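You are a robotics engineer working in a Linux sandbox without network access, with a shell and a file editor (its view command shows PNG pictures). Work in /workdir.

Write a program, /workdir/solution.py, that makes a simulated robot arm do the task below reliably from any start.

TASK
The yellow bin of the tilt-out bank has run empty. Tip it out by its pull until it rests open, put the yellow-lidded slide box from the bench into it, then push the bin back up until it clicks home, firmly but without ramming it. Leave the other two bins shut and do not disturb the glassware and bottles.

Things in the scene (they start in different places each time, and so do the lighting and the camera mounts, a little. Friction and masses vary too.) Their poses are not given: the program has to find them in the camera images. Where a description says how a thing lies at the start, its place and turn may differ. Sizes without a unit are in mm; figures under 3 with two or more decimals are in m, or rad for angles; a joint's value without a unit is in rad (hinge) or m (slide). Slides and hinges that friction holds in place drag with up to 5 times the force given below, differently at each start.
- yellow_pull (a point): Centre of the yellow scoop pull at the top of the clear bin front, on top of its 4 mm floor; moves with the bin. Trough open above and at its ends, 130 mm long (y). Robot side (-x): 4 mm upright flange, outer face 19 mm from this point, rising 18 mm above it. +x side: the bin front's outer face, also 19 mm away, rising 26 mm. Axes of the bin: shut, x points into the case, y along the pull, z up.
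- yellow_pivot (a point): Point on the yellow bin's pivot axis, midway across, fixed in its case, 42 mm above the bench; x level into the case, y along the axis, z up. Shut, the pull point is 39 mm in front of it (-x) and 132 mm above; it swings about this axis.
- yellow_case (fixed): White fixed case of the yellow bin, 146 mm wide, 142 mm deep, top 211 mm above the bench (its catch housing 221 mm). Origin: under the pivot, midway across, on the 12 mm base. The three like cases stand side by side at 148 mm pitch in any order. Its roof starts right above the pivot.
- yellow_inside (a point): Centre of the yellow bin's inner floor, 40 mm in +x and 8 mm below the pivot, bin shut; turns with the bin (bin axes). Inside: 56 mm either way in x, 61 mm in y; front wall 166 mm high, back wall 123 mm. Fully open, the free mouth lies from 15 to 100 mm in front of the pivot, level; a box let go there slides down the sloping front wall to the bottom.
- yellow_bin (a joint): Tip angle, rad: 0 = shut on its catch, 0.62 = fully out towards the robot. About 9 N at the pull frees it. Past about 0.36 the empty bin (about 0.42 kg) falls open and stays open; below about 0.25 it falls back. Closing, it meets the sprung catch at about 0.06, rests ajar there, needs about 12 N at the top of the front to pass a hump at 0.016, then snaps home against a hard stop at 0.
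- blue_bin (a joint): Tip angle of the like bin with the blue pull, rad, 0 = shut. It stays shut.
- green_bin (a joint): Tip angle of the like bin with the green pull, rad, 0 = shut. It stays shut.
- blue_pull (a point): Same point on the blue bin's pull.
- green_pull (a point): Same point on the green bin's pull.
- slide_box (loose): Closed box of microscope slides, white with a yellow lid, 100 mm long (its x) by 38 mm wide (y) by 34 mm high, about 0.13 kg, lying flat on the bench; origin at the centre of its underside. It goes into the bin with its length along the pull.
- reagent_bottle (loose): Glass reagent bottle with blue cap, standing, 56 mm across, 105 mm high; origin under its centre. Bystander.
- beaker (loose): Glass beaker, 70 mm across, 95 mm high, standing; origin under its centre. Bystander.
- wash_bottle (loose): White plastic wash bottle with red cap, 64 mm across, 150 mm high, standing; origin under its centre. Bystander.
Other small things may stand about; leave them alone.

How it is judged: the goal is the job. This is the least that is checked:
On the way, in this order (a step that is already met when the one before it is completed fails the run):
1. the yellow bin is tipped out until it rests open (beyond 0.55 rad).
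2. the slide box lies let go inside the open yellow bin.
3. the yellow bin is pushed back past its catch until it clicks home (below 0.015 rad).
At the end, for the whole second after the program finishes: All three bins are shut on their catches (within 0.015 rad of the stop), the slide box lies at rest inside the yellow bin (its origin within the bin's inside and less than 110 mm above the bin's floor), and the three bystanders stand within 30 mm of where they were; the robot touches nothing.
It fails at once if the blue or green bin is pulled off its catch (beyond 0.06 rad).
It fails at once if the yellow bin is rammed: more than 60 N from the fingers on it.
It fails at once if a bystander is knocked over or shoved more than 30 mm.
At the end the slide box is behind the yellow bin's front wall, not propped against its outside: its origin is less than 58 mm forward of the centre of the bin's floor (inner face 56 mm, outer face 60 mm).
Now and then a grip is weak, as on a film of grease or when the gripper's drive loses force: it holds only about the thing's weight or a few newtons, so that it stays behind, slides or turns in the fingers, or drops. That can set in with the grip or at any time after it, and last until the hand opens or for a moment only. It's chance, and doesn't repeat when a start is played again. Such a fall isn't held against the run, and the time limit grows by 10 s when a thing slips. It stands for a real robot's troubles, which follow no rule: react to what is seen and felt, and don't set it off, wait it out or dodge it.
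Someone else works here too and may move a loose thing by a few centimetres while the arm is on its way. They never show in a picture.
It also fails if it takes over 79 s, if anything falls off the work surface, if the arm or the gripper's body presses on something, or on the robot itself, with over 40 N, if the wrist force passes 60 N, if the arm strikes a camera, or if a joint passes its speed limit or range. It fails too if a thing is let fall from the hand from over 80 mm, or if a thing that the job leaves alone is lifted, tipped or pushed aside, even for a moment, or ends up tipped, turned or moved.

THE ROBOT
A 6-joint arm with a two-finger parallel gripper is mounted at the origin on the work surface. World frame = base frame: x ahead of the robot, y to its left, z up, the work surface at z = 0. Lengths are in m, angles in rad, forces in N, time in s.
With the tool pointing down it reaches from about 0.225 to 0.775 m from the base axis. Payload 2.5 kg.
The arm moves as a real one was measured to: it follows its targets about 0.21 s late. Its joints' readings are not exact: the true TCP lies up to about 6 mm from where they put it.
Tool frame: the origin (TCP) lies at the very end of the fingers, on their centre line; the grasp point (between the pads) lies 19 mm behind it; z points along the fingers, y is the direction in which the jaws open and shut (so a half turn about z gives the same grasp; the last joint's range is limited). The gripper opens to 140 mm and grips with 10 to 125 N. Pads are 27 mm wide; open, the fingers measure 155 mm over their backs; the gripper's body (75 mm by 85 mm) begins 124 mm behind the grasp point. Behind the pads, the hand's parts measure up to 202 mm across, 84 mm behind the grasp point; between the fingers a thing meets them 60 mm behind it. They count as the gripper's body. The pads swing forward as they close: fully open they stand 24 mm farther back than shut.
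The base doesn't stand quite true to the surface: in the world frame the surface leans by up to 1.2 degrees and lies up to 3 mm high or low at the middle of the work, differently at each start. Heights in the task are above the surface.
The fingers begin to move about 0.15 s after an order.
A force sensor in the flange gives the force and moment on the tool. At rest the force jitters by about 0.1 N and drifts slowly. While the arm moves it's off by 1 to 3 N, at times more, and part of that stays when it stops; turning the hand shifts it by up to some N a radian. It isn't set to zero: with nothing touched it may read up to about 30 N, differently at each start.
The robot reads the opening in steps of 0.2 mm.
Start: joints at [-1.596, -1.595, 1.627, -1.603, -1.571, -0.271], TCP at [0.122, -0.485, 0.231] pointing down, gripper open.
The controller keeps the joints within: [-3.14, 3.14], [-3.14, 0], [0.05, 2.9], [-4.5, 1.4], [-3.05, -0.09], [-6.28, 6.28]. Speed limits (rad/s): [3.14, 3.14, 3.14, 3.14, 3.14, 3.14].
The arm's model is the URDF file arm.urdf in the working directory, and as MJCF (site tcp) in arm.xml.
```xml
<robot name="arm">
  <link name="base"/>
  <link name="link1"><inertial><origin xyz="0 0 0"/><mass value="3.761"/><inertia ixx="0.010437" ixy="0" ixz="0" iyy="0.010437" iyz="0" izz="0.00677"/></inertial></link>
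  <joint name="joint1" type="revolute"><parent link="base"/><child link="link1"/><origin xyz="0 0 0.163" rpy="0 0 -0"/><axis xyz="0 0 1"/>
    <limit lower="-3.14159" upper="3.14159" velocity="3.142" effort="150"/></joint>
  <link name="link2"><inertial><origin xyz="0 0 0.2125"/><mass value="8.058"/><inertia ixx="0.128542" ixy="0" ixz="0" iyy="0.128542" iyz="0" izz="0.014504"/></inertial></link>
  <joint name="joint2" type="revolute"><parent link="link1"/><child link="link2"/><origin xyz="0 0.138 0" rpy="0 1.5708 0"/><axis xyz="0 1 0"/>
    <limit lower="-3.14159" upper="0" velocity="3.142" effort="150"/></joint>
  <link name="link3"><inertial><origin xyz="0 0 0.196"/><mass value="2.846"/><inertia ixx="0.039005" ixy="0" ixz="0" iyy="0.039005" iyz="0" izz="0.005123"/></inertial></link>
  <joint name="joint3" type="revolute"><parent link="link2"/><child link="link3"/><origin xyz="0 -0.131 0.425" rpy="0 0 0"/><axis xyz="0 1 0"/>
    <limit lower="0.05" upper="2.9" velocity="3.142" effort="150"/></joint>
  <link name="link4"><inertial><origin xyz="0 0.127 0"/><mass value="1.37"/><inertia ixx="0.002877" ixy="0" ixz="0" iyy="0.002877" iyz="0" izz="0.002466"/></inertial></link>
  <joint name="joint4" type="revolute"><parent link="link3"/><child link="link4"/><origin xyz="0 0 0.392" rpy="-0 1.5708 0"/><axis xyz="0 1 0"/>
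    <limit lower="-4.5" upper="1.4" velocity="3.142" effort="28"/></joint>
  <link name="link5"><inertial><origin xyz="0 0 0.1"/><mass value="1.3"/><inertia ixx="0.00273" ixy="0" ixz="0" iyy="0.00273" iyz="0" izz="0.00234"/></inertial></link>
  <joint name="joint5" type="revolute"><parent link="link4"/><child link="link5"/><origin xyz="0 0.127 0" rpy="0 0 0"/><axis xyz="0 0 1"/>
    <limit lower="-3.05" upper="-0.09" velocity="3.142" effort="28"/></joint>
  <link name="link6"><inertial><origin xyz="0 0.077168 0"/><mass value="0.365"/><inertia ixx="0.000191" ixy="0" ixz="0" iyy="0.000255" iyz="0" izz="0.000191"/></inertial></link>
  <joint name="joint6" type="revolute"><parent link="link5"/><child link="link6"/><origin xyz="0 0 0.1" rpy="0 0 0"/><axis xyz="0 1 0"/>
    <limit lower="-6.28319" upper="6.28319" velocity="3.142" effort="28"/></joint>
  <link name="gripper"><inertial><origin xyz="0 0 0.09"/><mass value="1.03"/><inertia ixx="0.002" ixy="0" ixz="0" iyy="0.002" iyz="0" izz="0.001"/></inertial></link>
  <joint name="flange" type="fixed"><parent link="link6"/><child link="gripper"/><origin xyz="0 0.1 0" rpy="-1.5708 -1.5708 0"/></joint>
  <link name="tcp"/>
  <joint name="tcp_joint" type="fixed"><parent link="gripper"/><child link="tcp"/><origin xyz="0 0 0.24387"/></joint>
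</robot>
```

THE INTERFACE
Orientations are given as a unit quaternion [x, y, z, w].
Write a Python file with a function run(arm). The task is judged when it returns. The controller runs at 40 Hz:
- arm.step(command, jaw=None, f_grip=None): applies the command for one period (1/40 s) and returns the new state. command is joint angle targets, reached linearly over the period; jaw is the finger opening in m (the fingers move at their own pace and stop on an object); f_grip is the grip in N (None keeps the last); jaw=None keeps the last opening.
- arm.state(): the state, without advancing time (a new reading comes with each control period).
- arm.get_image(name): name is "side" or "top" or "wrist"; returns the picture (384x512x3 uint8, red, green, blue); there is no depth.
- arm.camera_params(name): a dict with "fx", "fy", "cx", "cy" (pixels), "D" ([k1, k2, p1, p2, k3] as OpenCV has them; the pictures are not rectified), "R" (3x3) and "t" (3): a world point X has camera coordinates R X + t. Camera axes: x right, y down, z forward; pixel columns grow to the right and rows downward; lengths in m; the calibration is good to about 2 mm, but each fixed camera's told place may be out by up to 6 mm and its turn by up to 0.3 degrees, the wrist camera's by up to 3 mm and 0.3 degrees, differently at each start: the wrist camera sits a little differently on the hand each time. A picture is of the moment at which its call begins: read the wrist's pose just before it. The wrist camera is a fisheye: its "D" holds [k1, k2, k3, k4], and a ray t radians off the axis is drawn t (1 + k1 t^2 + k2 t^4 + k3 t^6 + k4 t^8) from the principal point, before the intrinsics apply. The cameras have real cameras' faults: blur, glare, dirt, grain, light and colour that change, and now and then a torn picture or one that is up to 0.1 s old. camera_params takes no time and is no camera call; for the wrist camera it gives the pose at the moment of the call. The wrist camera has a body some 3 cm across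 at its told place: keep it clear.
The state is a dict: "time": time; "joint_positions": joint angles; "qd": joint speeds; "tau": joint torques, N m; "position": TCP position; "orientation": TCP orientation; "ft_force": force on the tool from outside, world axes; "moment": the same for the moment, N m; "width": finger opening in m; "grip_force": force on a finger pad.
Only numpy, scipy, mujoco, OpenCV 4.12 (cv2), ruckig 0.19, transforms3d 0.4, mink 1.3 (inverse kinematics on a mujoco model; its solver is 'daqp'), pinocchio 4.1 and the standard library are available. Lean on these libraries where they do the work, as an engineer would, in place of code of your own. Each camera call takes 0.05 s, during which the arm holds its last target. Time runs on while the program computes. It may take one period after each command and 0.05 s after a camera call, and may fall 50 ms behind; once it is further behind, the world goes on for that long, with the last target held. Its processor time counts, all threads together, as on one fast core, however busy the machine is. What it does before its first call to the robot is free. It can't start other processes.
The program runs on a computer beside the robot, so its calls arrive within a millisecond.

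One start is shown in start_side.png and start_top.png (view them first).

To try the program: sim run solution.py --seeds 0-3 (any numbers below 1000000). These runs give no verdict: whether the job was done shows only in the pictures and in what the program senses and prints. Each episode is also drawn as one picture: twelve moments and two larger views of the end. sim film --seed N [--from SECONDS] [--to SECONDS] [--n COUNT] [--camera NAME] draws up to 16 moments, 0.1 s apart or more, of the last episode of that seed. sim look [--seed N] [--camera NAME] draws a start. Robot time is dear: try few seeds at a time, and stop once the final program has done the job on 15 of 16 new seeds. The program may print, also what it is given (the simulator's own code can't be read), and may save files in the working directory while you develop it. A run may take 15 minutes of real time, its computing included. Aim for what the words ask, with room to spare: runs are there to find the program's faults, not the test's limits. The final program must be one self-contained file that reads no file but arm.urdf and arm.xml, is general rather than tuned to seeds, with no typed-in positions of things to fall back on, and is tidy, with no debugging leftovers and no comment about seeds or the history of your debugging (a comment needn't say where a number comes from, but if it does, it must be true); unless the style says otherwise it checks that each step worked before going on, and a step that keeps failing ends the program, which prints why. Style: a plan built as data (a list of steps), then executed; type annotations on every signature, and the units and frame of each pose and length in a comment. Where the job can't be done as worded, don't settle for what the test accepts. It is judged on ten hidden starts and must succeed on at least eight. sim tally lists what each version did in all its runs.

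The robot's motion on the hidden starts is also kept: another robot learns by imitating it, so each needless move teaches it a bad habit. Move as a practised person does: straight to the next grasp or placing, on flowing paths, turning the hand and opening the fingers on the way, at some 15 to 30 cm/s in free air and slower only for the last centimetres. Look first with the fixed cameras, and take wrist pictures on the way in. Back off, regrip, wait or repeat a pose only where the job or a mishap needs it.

```bash
cd /workdir; ls -la; cat arm.xml; sim --help; sim run --help; sim film --help; sim look --help; nproc; python -V
```

View /workdir/start_side.png

View /workdir/start_top.png

```text
total 424
drwxr-xr-x  3 agent agent   4096 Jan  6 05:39 .
drwxr-xr-x 23 root  root    4096 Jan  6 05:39 ..
-rw-r--r--  1 agent agent   2854 Jan  1  1970 arm.urdf
-rw-r--r--  1 agent agent   1910 Jan  1  1970 arm.xml
drwxr-xr-x  2 agent agent   4096 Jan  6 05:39 pics
-rw-r--r--  1 agent agent 196387 Jan  1  1970 start_side.png
-rw-r--r--  1 agent agent 215873 Jan  1  1970 start_top.png
<mujoco model="arm">
  <compiler angle="radian" eulerseq="XYZ"/>
  <worldbody>
    <body name="link1" pos="0 0 0.163" euler="0 0 -0">
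      <joint name="joint1" axis="0 0 1" range="-3.14159 3.14159" armature="2.92"/>
      <inertial pos="0 0 0" mass="3.761" fullinertia="0.010437 0.010437 0.00677 0 0 0"/>
      <body name="link2" pos="0 0.138 0" euler="0 1.5708 0">
        <joint name="joint2" axis="0 1 0" range="-3.14159 0" armature="2.93"/>
        <inertial pos="0 0 0.2125" mass="8.058" fullinertia="0.128542 0.128542 0.014504 0 0 0"/>
        <body name="link3" pos="0 -0.131 0.425" euler="0 0 0">
          <joint name="joint3" axis="0 1 0" range="0.05 2.9" armature="2.59"/>
          <inertial pos="0 0 0.196" mass="2.846" fullinertia="0.039005 0.039005 0.005123 0 0 0"/>
          <body name="link4" pos="0 0 0.392" euler="-0 1.5708 0">
            <joint name="joint4" axis="0 1 0" range="-4.5 1.4" armature="0.304"/>
            <inertial pos="0 0.127 0" mass="1.37" fullinertia="0.002877 0.002877 0.002466 0 0 0"/>
            <body name="link5" pos="0 0.127 0" euler="0 0 0">
              <joint name="joint5" axis="0 0 1" range="-3.05 -0.09" armature="0.299"/>
              <inertial pos="0 0 0.1" mass="1.3" fullinertia="0.00273 0.00273 0.00234 0 0 0"/>
              <body name="link6" pos="0 0 0.1" euler="0 0 0">
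                <joint name="joint6" axis="0 1 0" range="-6.28319 6.28319" armature="0.292"/>
                <inertial pos="0 0.077168 0" mass="0.365" fullinertia="0.000191 0.000255 0.000191 0 0 0"/>
                <body name="gripper" pos="0 0.1 0" euler="-1.5708 -1.5708 0">
                  <inertial pos="0 0 0.090" mass="1.03" diaginertia="0.002 0.002 0.001"/>
                  <site name="tcp" pos="0 0 0.24387"/>
                </body>
              </body>
            </body>
          </body>
        </body>
      </body>
    </body>
  </worldbody>
</mujoco>usage: sim [-h] {run,look,film,tally} ...

positional arguments:
  {run,look,film,tally}

options:
  -h, --help            show this help message and exit
usage: sim run [-h] [--seeds SEEDS] [--film] program

positional arguments:
  program

options:
  -h, --help     show this help message and exit
  --seeds SEEDS
  --film
usage: sim film [-h] [--seed SEED] [--from START] [--to STOP] [--n N]
                [--camera CAMERA]

options:
  -h, --help       show this help message and exit
  --seed SEED
  --from START
  --to STOP
  --n N
  --camera CAMERA
usage: sim look [-h] [--seed SEED] [--camera CAMERA]

options:
  -h, --help       show this help message and exit
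  --seed SEED
  --camera CAMERA
4
Python 3.13.15
```

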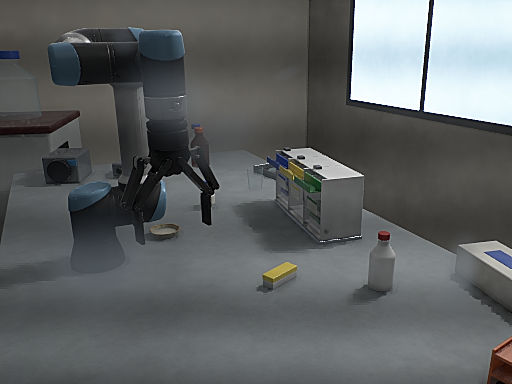

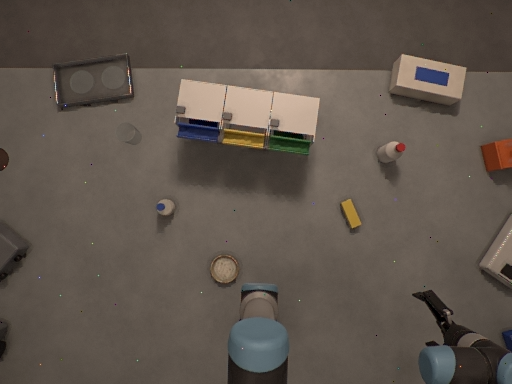

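```bash
cd /workdir; ls -la pics; for s in 1 2 3 4 5 6; do sim look --seed $s; done; sim look --seed 1 --camera wrist; sim tally; ls pics
```

```text
total 8
drwxr-xr-x 2 agent agent 4096 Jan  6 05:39 .
drwxr-xr-x 3 agent agent 4096 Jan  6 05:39 ..
picture: /workdir/pics/look_1.png
picture: /workdir/pics/look_2.png
picture: /workdir/pics/look_3.png
picture: /workdir/pics/look_4.png
picture: /workdir/pics/look_5.png
picture: /workdir/pics/look_6.png
picture: /workdir/pics/look_7.png
no runs yet
look_1.png
look_2.png
look_3.png
look_4.png
look_5.png
look_6.png
look_7.png
```

View /workdir/pics/look_1.png

View /workdir/pics/look_2.png

View /workdir/pics/look_7.png

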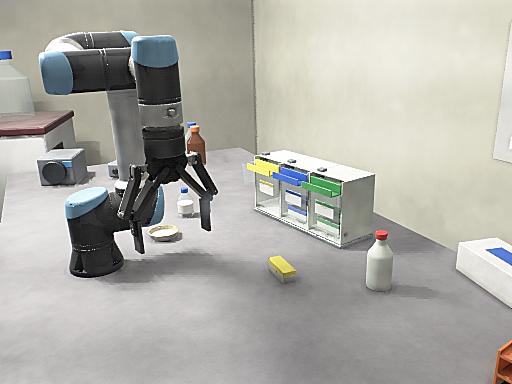

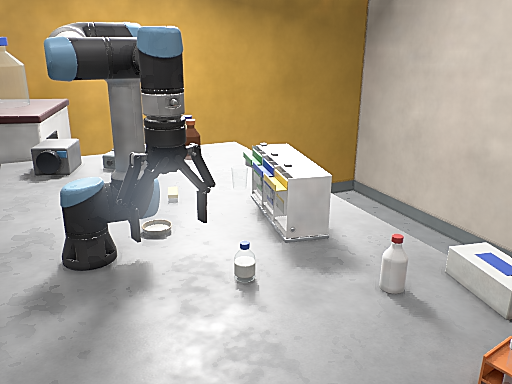

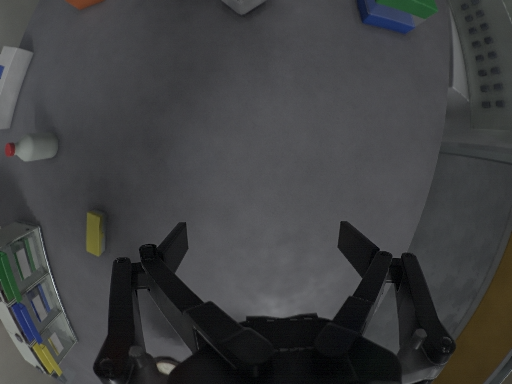

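```bash
cd /workdir; mkdir -p dev/cap; cat > dev/cap.py <<'E'
import pickle, os, numpy as np
def run(arm):
    d={'state':arm.state()}
    for n in ('top','side','wrist'):
        d[n+'_p']=arm.camera_params(n); d[n]=[arm.get_image(n) for _ in range(3)]
    k=len(os.listdir('dev/cap'))
    pickle.dump(d,open(f'dev/cap/{abs(hash(d["top"][0].tobytes()))%10**8}.pkl','wb'))
    print('file',abs(hash(d["top"][0].tobytes()))%10**8)
E
sim run dev/cap.py --seeds 0-11; ls dev/cap pics
```

```text
seed 0: ran (1.75 s)
  peaks (forces smoothed over 0.04 s; joint_speed as a share of its limit): {'wrist_N': 0.03, 'joint_speed': 0.0}
  printed:
    file 68636931
seed 1: ran (1.75 s)
  peaks (forces smoothed over 0.04 s; joint_speed as a share of its limit): {'wrist_N': 0.02, 'joint_speed': 0.0}
  printed:
    file 86344408
seed 2: ran (1.75 s)
  peaks (forces smoothed over 0.04 s; joint_speed as a share of its limit): {'wrist_N': 0.03, 'joint_speed': 0.0}
  printed:
    file 40419444
seed 3: ran (1.75 s)
  peaks (forces smoothed over 0.04 s; joint_speed as a share of its limit): {'wrist_N': 0.01, 'joint_speed': 0.0}
  printed:
    file 41572345
seed 4: ran (1.75 s)
  peaks (forces smoothed over 0.04 s; joint_speed as a share of its limit): {'wrist_N': 0.03, 'joint_speed': 0.0}
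  printed:
    file 97212987
seed 5: ran (1.75 s)
  peaks (forces smoothed over 0.04 s; joint_speed as a share of its limit): {'wrist_N': 0.03, 'joint_speed': 0.0}
  printed:
    file 23011645
seed 6: ran (1.75 s)
  peaks (forces smoothed over 0.04 s; joint_speed as a share of its limit): {'wrist_N': 0.03, 'joint_speed': 0.0}
  printed:
    file 64804126
seed 7: ran (1.75 s)
  peaks (forces smoothed over 0.04 s; joint_speed as a share of its limit): {'wrist_N': 0.03, 'joint_speed': 0.0}
  printed:
    file 92451781
seed 8: ran (1.75 s)
  peaks (forces smoothed over 0.04 s; joint_speed as a share of its limit): {'wrist_N': 0.03, 'joint_speed': 0.0}
  printed:
    file 56056401
seed 9: ran (1.75 s)
  peaks (forces smoothed over 0.04 s; joint_speed as a share of its limit): {'wrist_N': 0.02, 'joint_speed': 0.0}
  printed:
    file 81173869
seed 10: ran (1.75 s)
  peaks (forces smoothed over 0.04 s; joint_speed as a share of its limit): {'wrist_N': 0.02, 'joint_speed': 0.0}
  printed:
    file 81373705
seed 11: ran (1.75 s)
  peaks (forces smoothed over 0.04 s; joint_speed as a share of its limit): {'wrist_N': 0.02, 'joint_speed': 0.0}
  printed:
    file 62013410
12 run
dev/cap:
23011645.pkl
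40419444.pkl
41572345.pkl
56056401.pkl
62013410.pkl
64804126.pkl
68636931.pkl
81173869.pkl
81373705.pkl
86344408.pkl
92451781.pkl
97212987.pkl

pics:
look_1.png
look_2.png
look_3.png
look_4.png
look_5.png
look_6.png
look_7.png
```

```bash
cd /workdir/dev; i=0; for f in 68636931 86344408 40419444 41572345 97212987 23011645 64804126 92451781 56056401 81173869 81373705 62013410; do mv cap/$f.pkl cap/s$i.pkl; i=$((i+1)); done
cat > v.py <<'E'
import pickle,numpy as np,cv2
np.set_printoptions(precision=4,suppress=True)
D=[pickle.load(open(f'cap/s{i}.pkl','rb')) for i in range(12)]
for d in D[:2]:
    print(d['state'])
    for n in('top','side','wrist'):
        p=d[n+'_p'];print(n,p,'C',-np.array(p['R']).T@p['t'])
for n in ('top','side'):
    im=np.vstack([np.hstack([D[r*3+c][n][0] for c in range(3)]) for r in range(4)])
    cv2.imwrite(n+'.png',im[...,::-1])
E
python v.py
```

View /workdir/dev/top.png

View /workdir/dev/side.png

```text
{'time': 0.0, 'joint_positions': array([-1.5963, -1.5945,  1.6272, -1.6035, -1.5708, -0.2713]), 'qd': array([ 0.001 , -0.0002, -0.0011, -0.0006, -0.0006,  0.0001]), 'tau': array([ -0.1396, -22.3692, -23.7132,  -2.6657,  -0.0022,   0.0087]), 'position': array([ 0.1217, -0.485 ,  0.2312]), 'orientation': array([ 0.7885, -0.6151, -0.    , -0.    ]), 'ft_force': array([ 2.6108,  4.7279, -7.9007]), 'moment': array([ 0.1607, -0.0133,  0.0458]), 'grip_force': 0.0, 'width': 0.14005599999999999}
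top {'fx': 345.69066666666663, 'fy': 345.25333333333333, 'cx': 259.22266666666667, 'cy': 191.72933333333333, 'D': array([-0.0562,  0.0644,  0.0006,  0.0008, -0.0208]), 'R': array([[-0.0074, -0.9999, -0.009 ],
       [-0.9971,  0.008 , -0.076 ],
       [ 0.0761,  0.0084, -0.9971]]), 't': array([-0.0188,  0.5316,  1.2259])} C [ 0.4366 -0.0333  1.2626]
side {'fx': 472.0, 'fy': 472.0, 'cx': 259.41999999999996, 'cy': 197.34, 'D': array([0., 0., 0., 0., 0.]), 'R': array([[ 0.9096, -0.4156,  0.0037],
       [-0.1214, -0.2742, -0.954 ],
       [ 0.3975,  0.8672, -0.2998]]), 't': array([-0.4887,  0.176 ,  1.3757])} C [-0.081  -1.3479  0.5822]
wrist {'fx': 240.1632, 'fy': 240.3296, 'cx': 248.4184, 'cy': 201.7048, 'D': array([-0.0229,  0.0004, -0.0008, -0.0002]), 'R': array([[-0.9699, -0.2433,  0.0004],
       [-0.2365,  0.9431,  0.2336],
       [-0.0572,  0.2265, -0.9723]]), 't': array([0.0151, 0.4554, 0.5772])} C [ 0.1553 -0.5565  0.4548]
{'time': 0.0, 'joint_positions': array([-1.5963, -1.5945,  1.6272, -1.6035, -1.5708, -0.2713]), 'qd': array([-0.0007,  0.0004, -0.0017, -0.    ,  0.0009,  0.0013]), 'tau': array([  0.4372, -22.9387, -23.6651,  -2.6376,   0.0523,   0.0202]), 'position': array([ 0.1217, -0.485 ,  0.2312]), 'orientation': array([ 0.7885, -0.6151, -0.    ,  0.    ]), 'ft_force': array([ 0.6239, -4.714 , -2.0429]), 'moment': array([ 0.0154, -0.0003,  0.0155]), 'grip_force': 0.0, 'width': 0.14005599999999999}
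top {'fx': 345.69066666666663, 'fy': 345.25333333333333, 'cx': 259.22266666666667, 'cy': 191.72933333333333, 'D': array([-0.0562,  0.0644,  0.0006,  0.0008, -0.0208]), 'R': array([[-0.0202, -0.9998, -0.001 ],
       [-0.9974,  0.0202, -0.0697],
       [ 0.0697, -0.0004, -0.9976]]), 't': array([0.0028, 0.5283, 1.2486])} C [ 0.4399 -0.0073  1.2824]
side {'fx': 472.0, 'fy': 472.0, 'cx': 259.41999999999996, 'cy': 197.34, 'D': array([0., 0., 0., 0., 0.]), 'R': array([[ 0.904 , -0.4256, -0.0407],
       [-0.1745, -0.2803, -0.9439],
       [ 0.3903,  0.8604, -0.3277]]), 't': array([-0.4747,  0.2007,  1.3721])} C [-0.0715 -1.3263  0.6197]
wrist {'fx': 240.1632, 'fy': 240.3296, 'cx': 248.4184, 'cy': 201.7048, 'D': array([-0.0229,  0.0004, -0.0008, -0.0002]), 'R': array([[-0.9699, -0.2433,  0.0004],
       [-0.2365,  0.9431,  0.2336],
       [-0.0572,  0.2265, -0.9723]]), 't': array([0.0151, 0.4554, 0.5772])} C [ 0.1553 -0.5565  0.4548]
```

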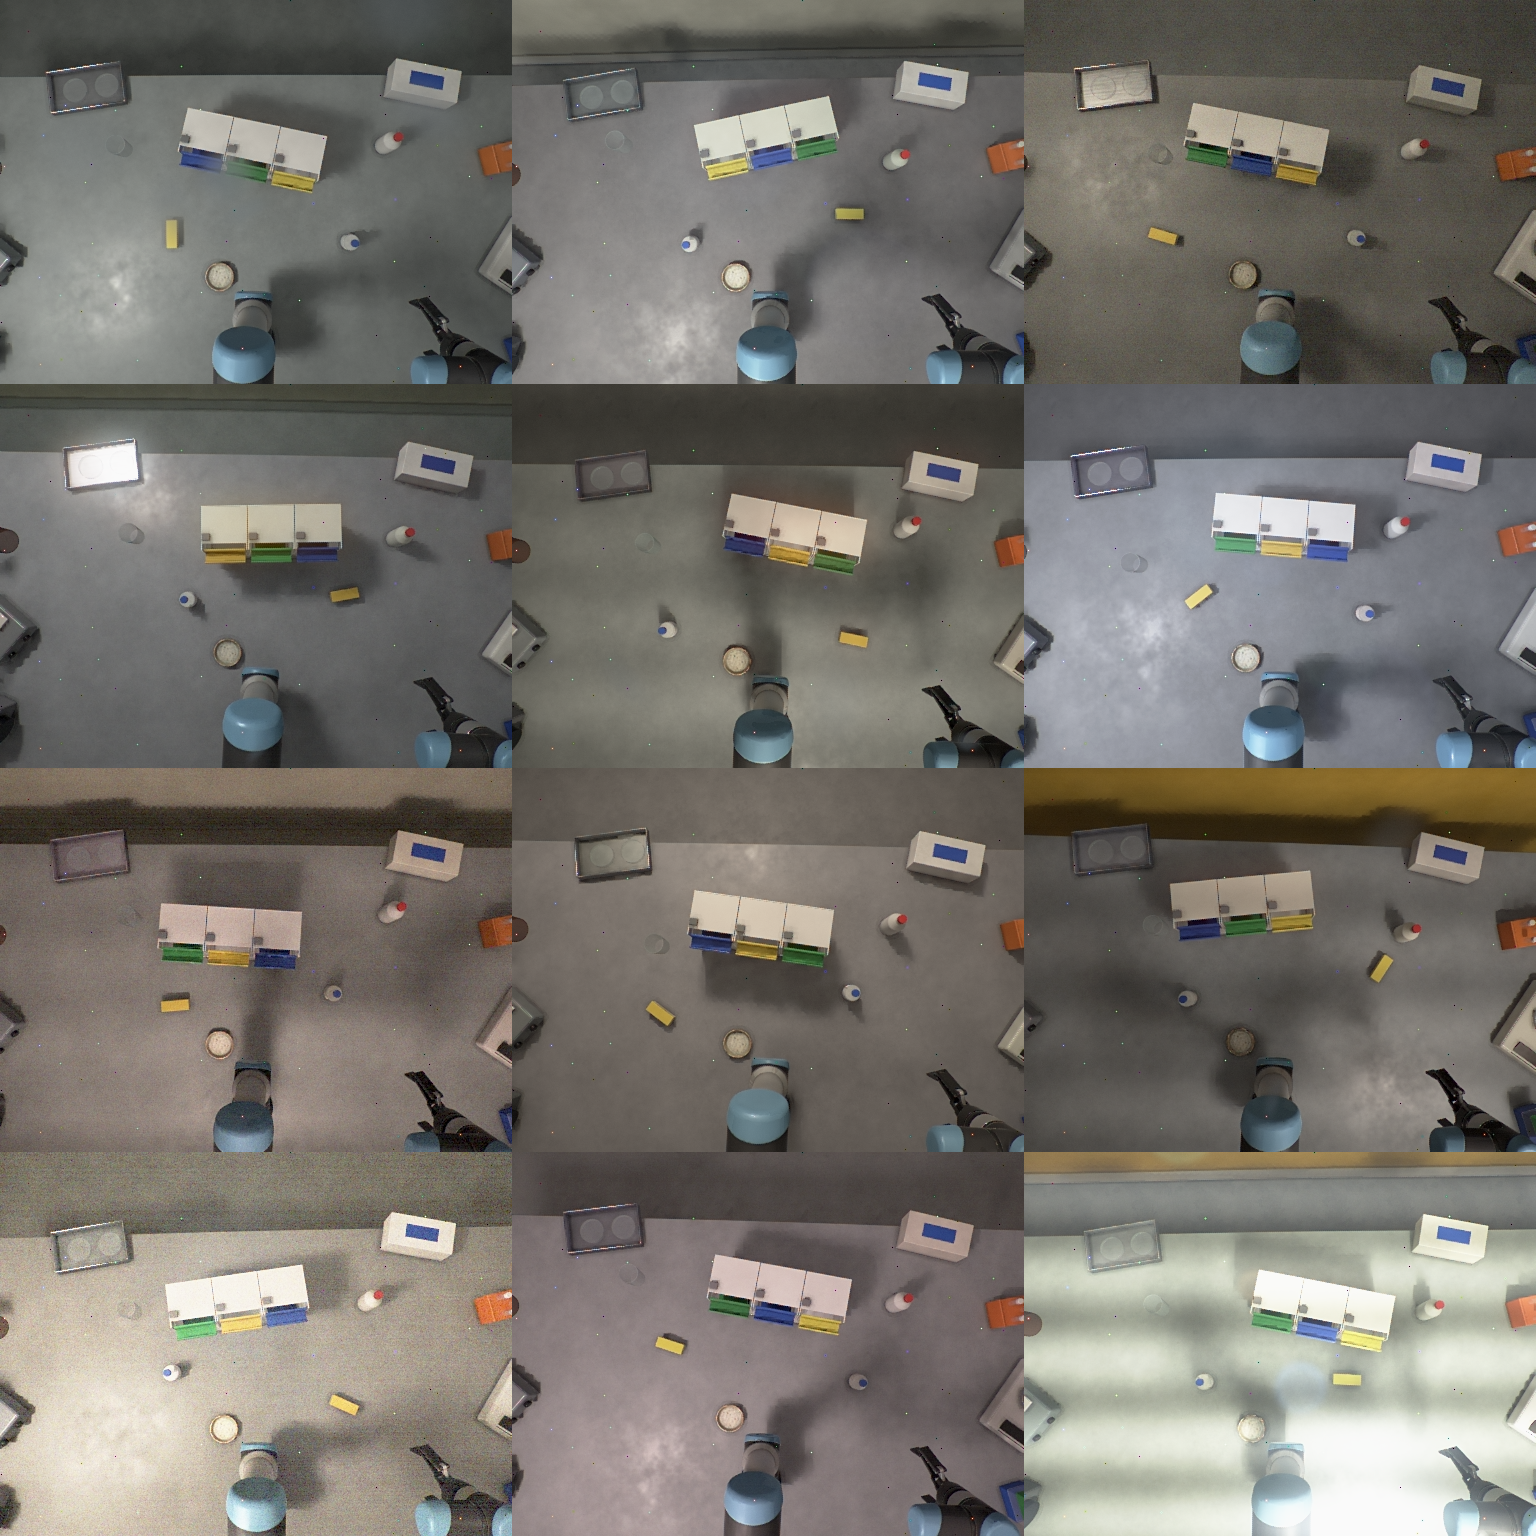

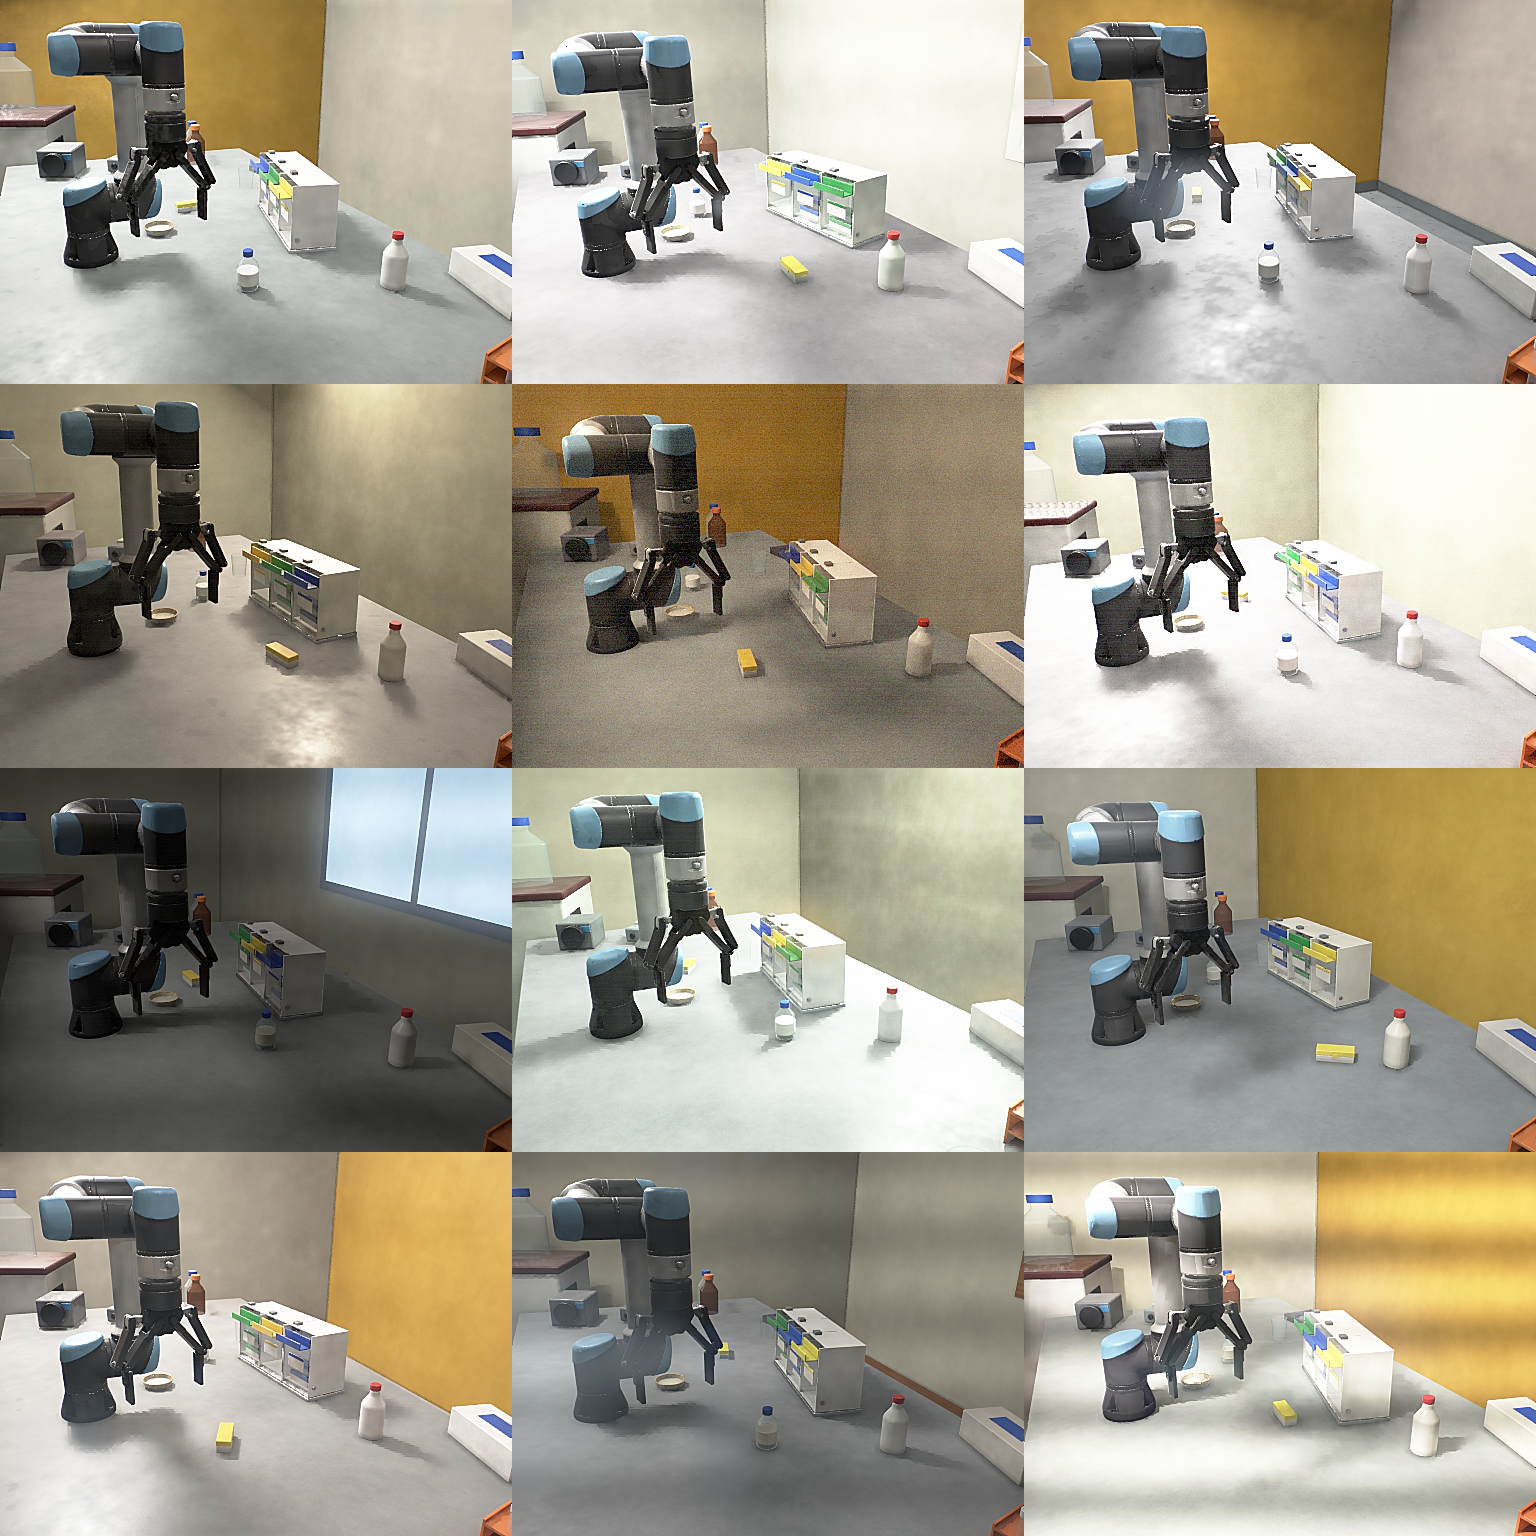

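```bash
cd /workdir/dev; cat > v2.py <<'E'
import pickle,numpy as np,cv2
D=[pickle.load(open(f'cap/s{i}.pkl','rb')) for i in range(12)]
def z(i,n,x,y,w=170,h=120,s=5):
    im=np.mean(D[i][n],0).astype(np.uint8)[y:y+h,x:x+w,::-1]; return cv2.resize(im,None,fx=s,fy=s,interpolation=cv2.INTER_CUBIC)
cv2.imwrite('z.png',np.vstack([np.hstack([z(3,'top',185,100),z(5,'top',180,85)]),np.hstack([z(3,'side',220,145),z(8,'side',210,135)]),np.hstack([z(8,'side',70,130),z(1,'wrist',0,264)])]))
E
python v2.py
```

View /workdir/dev/z.png

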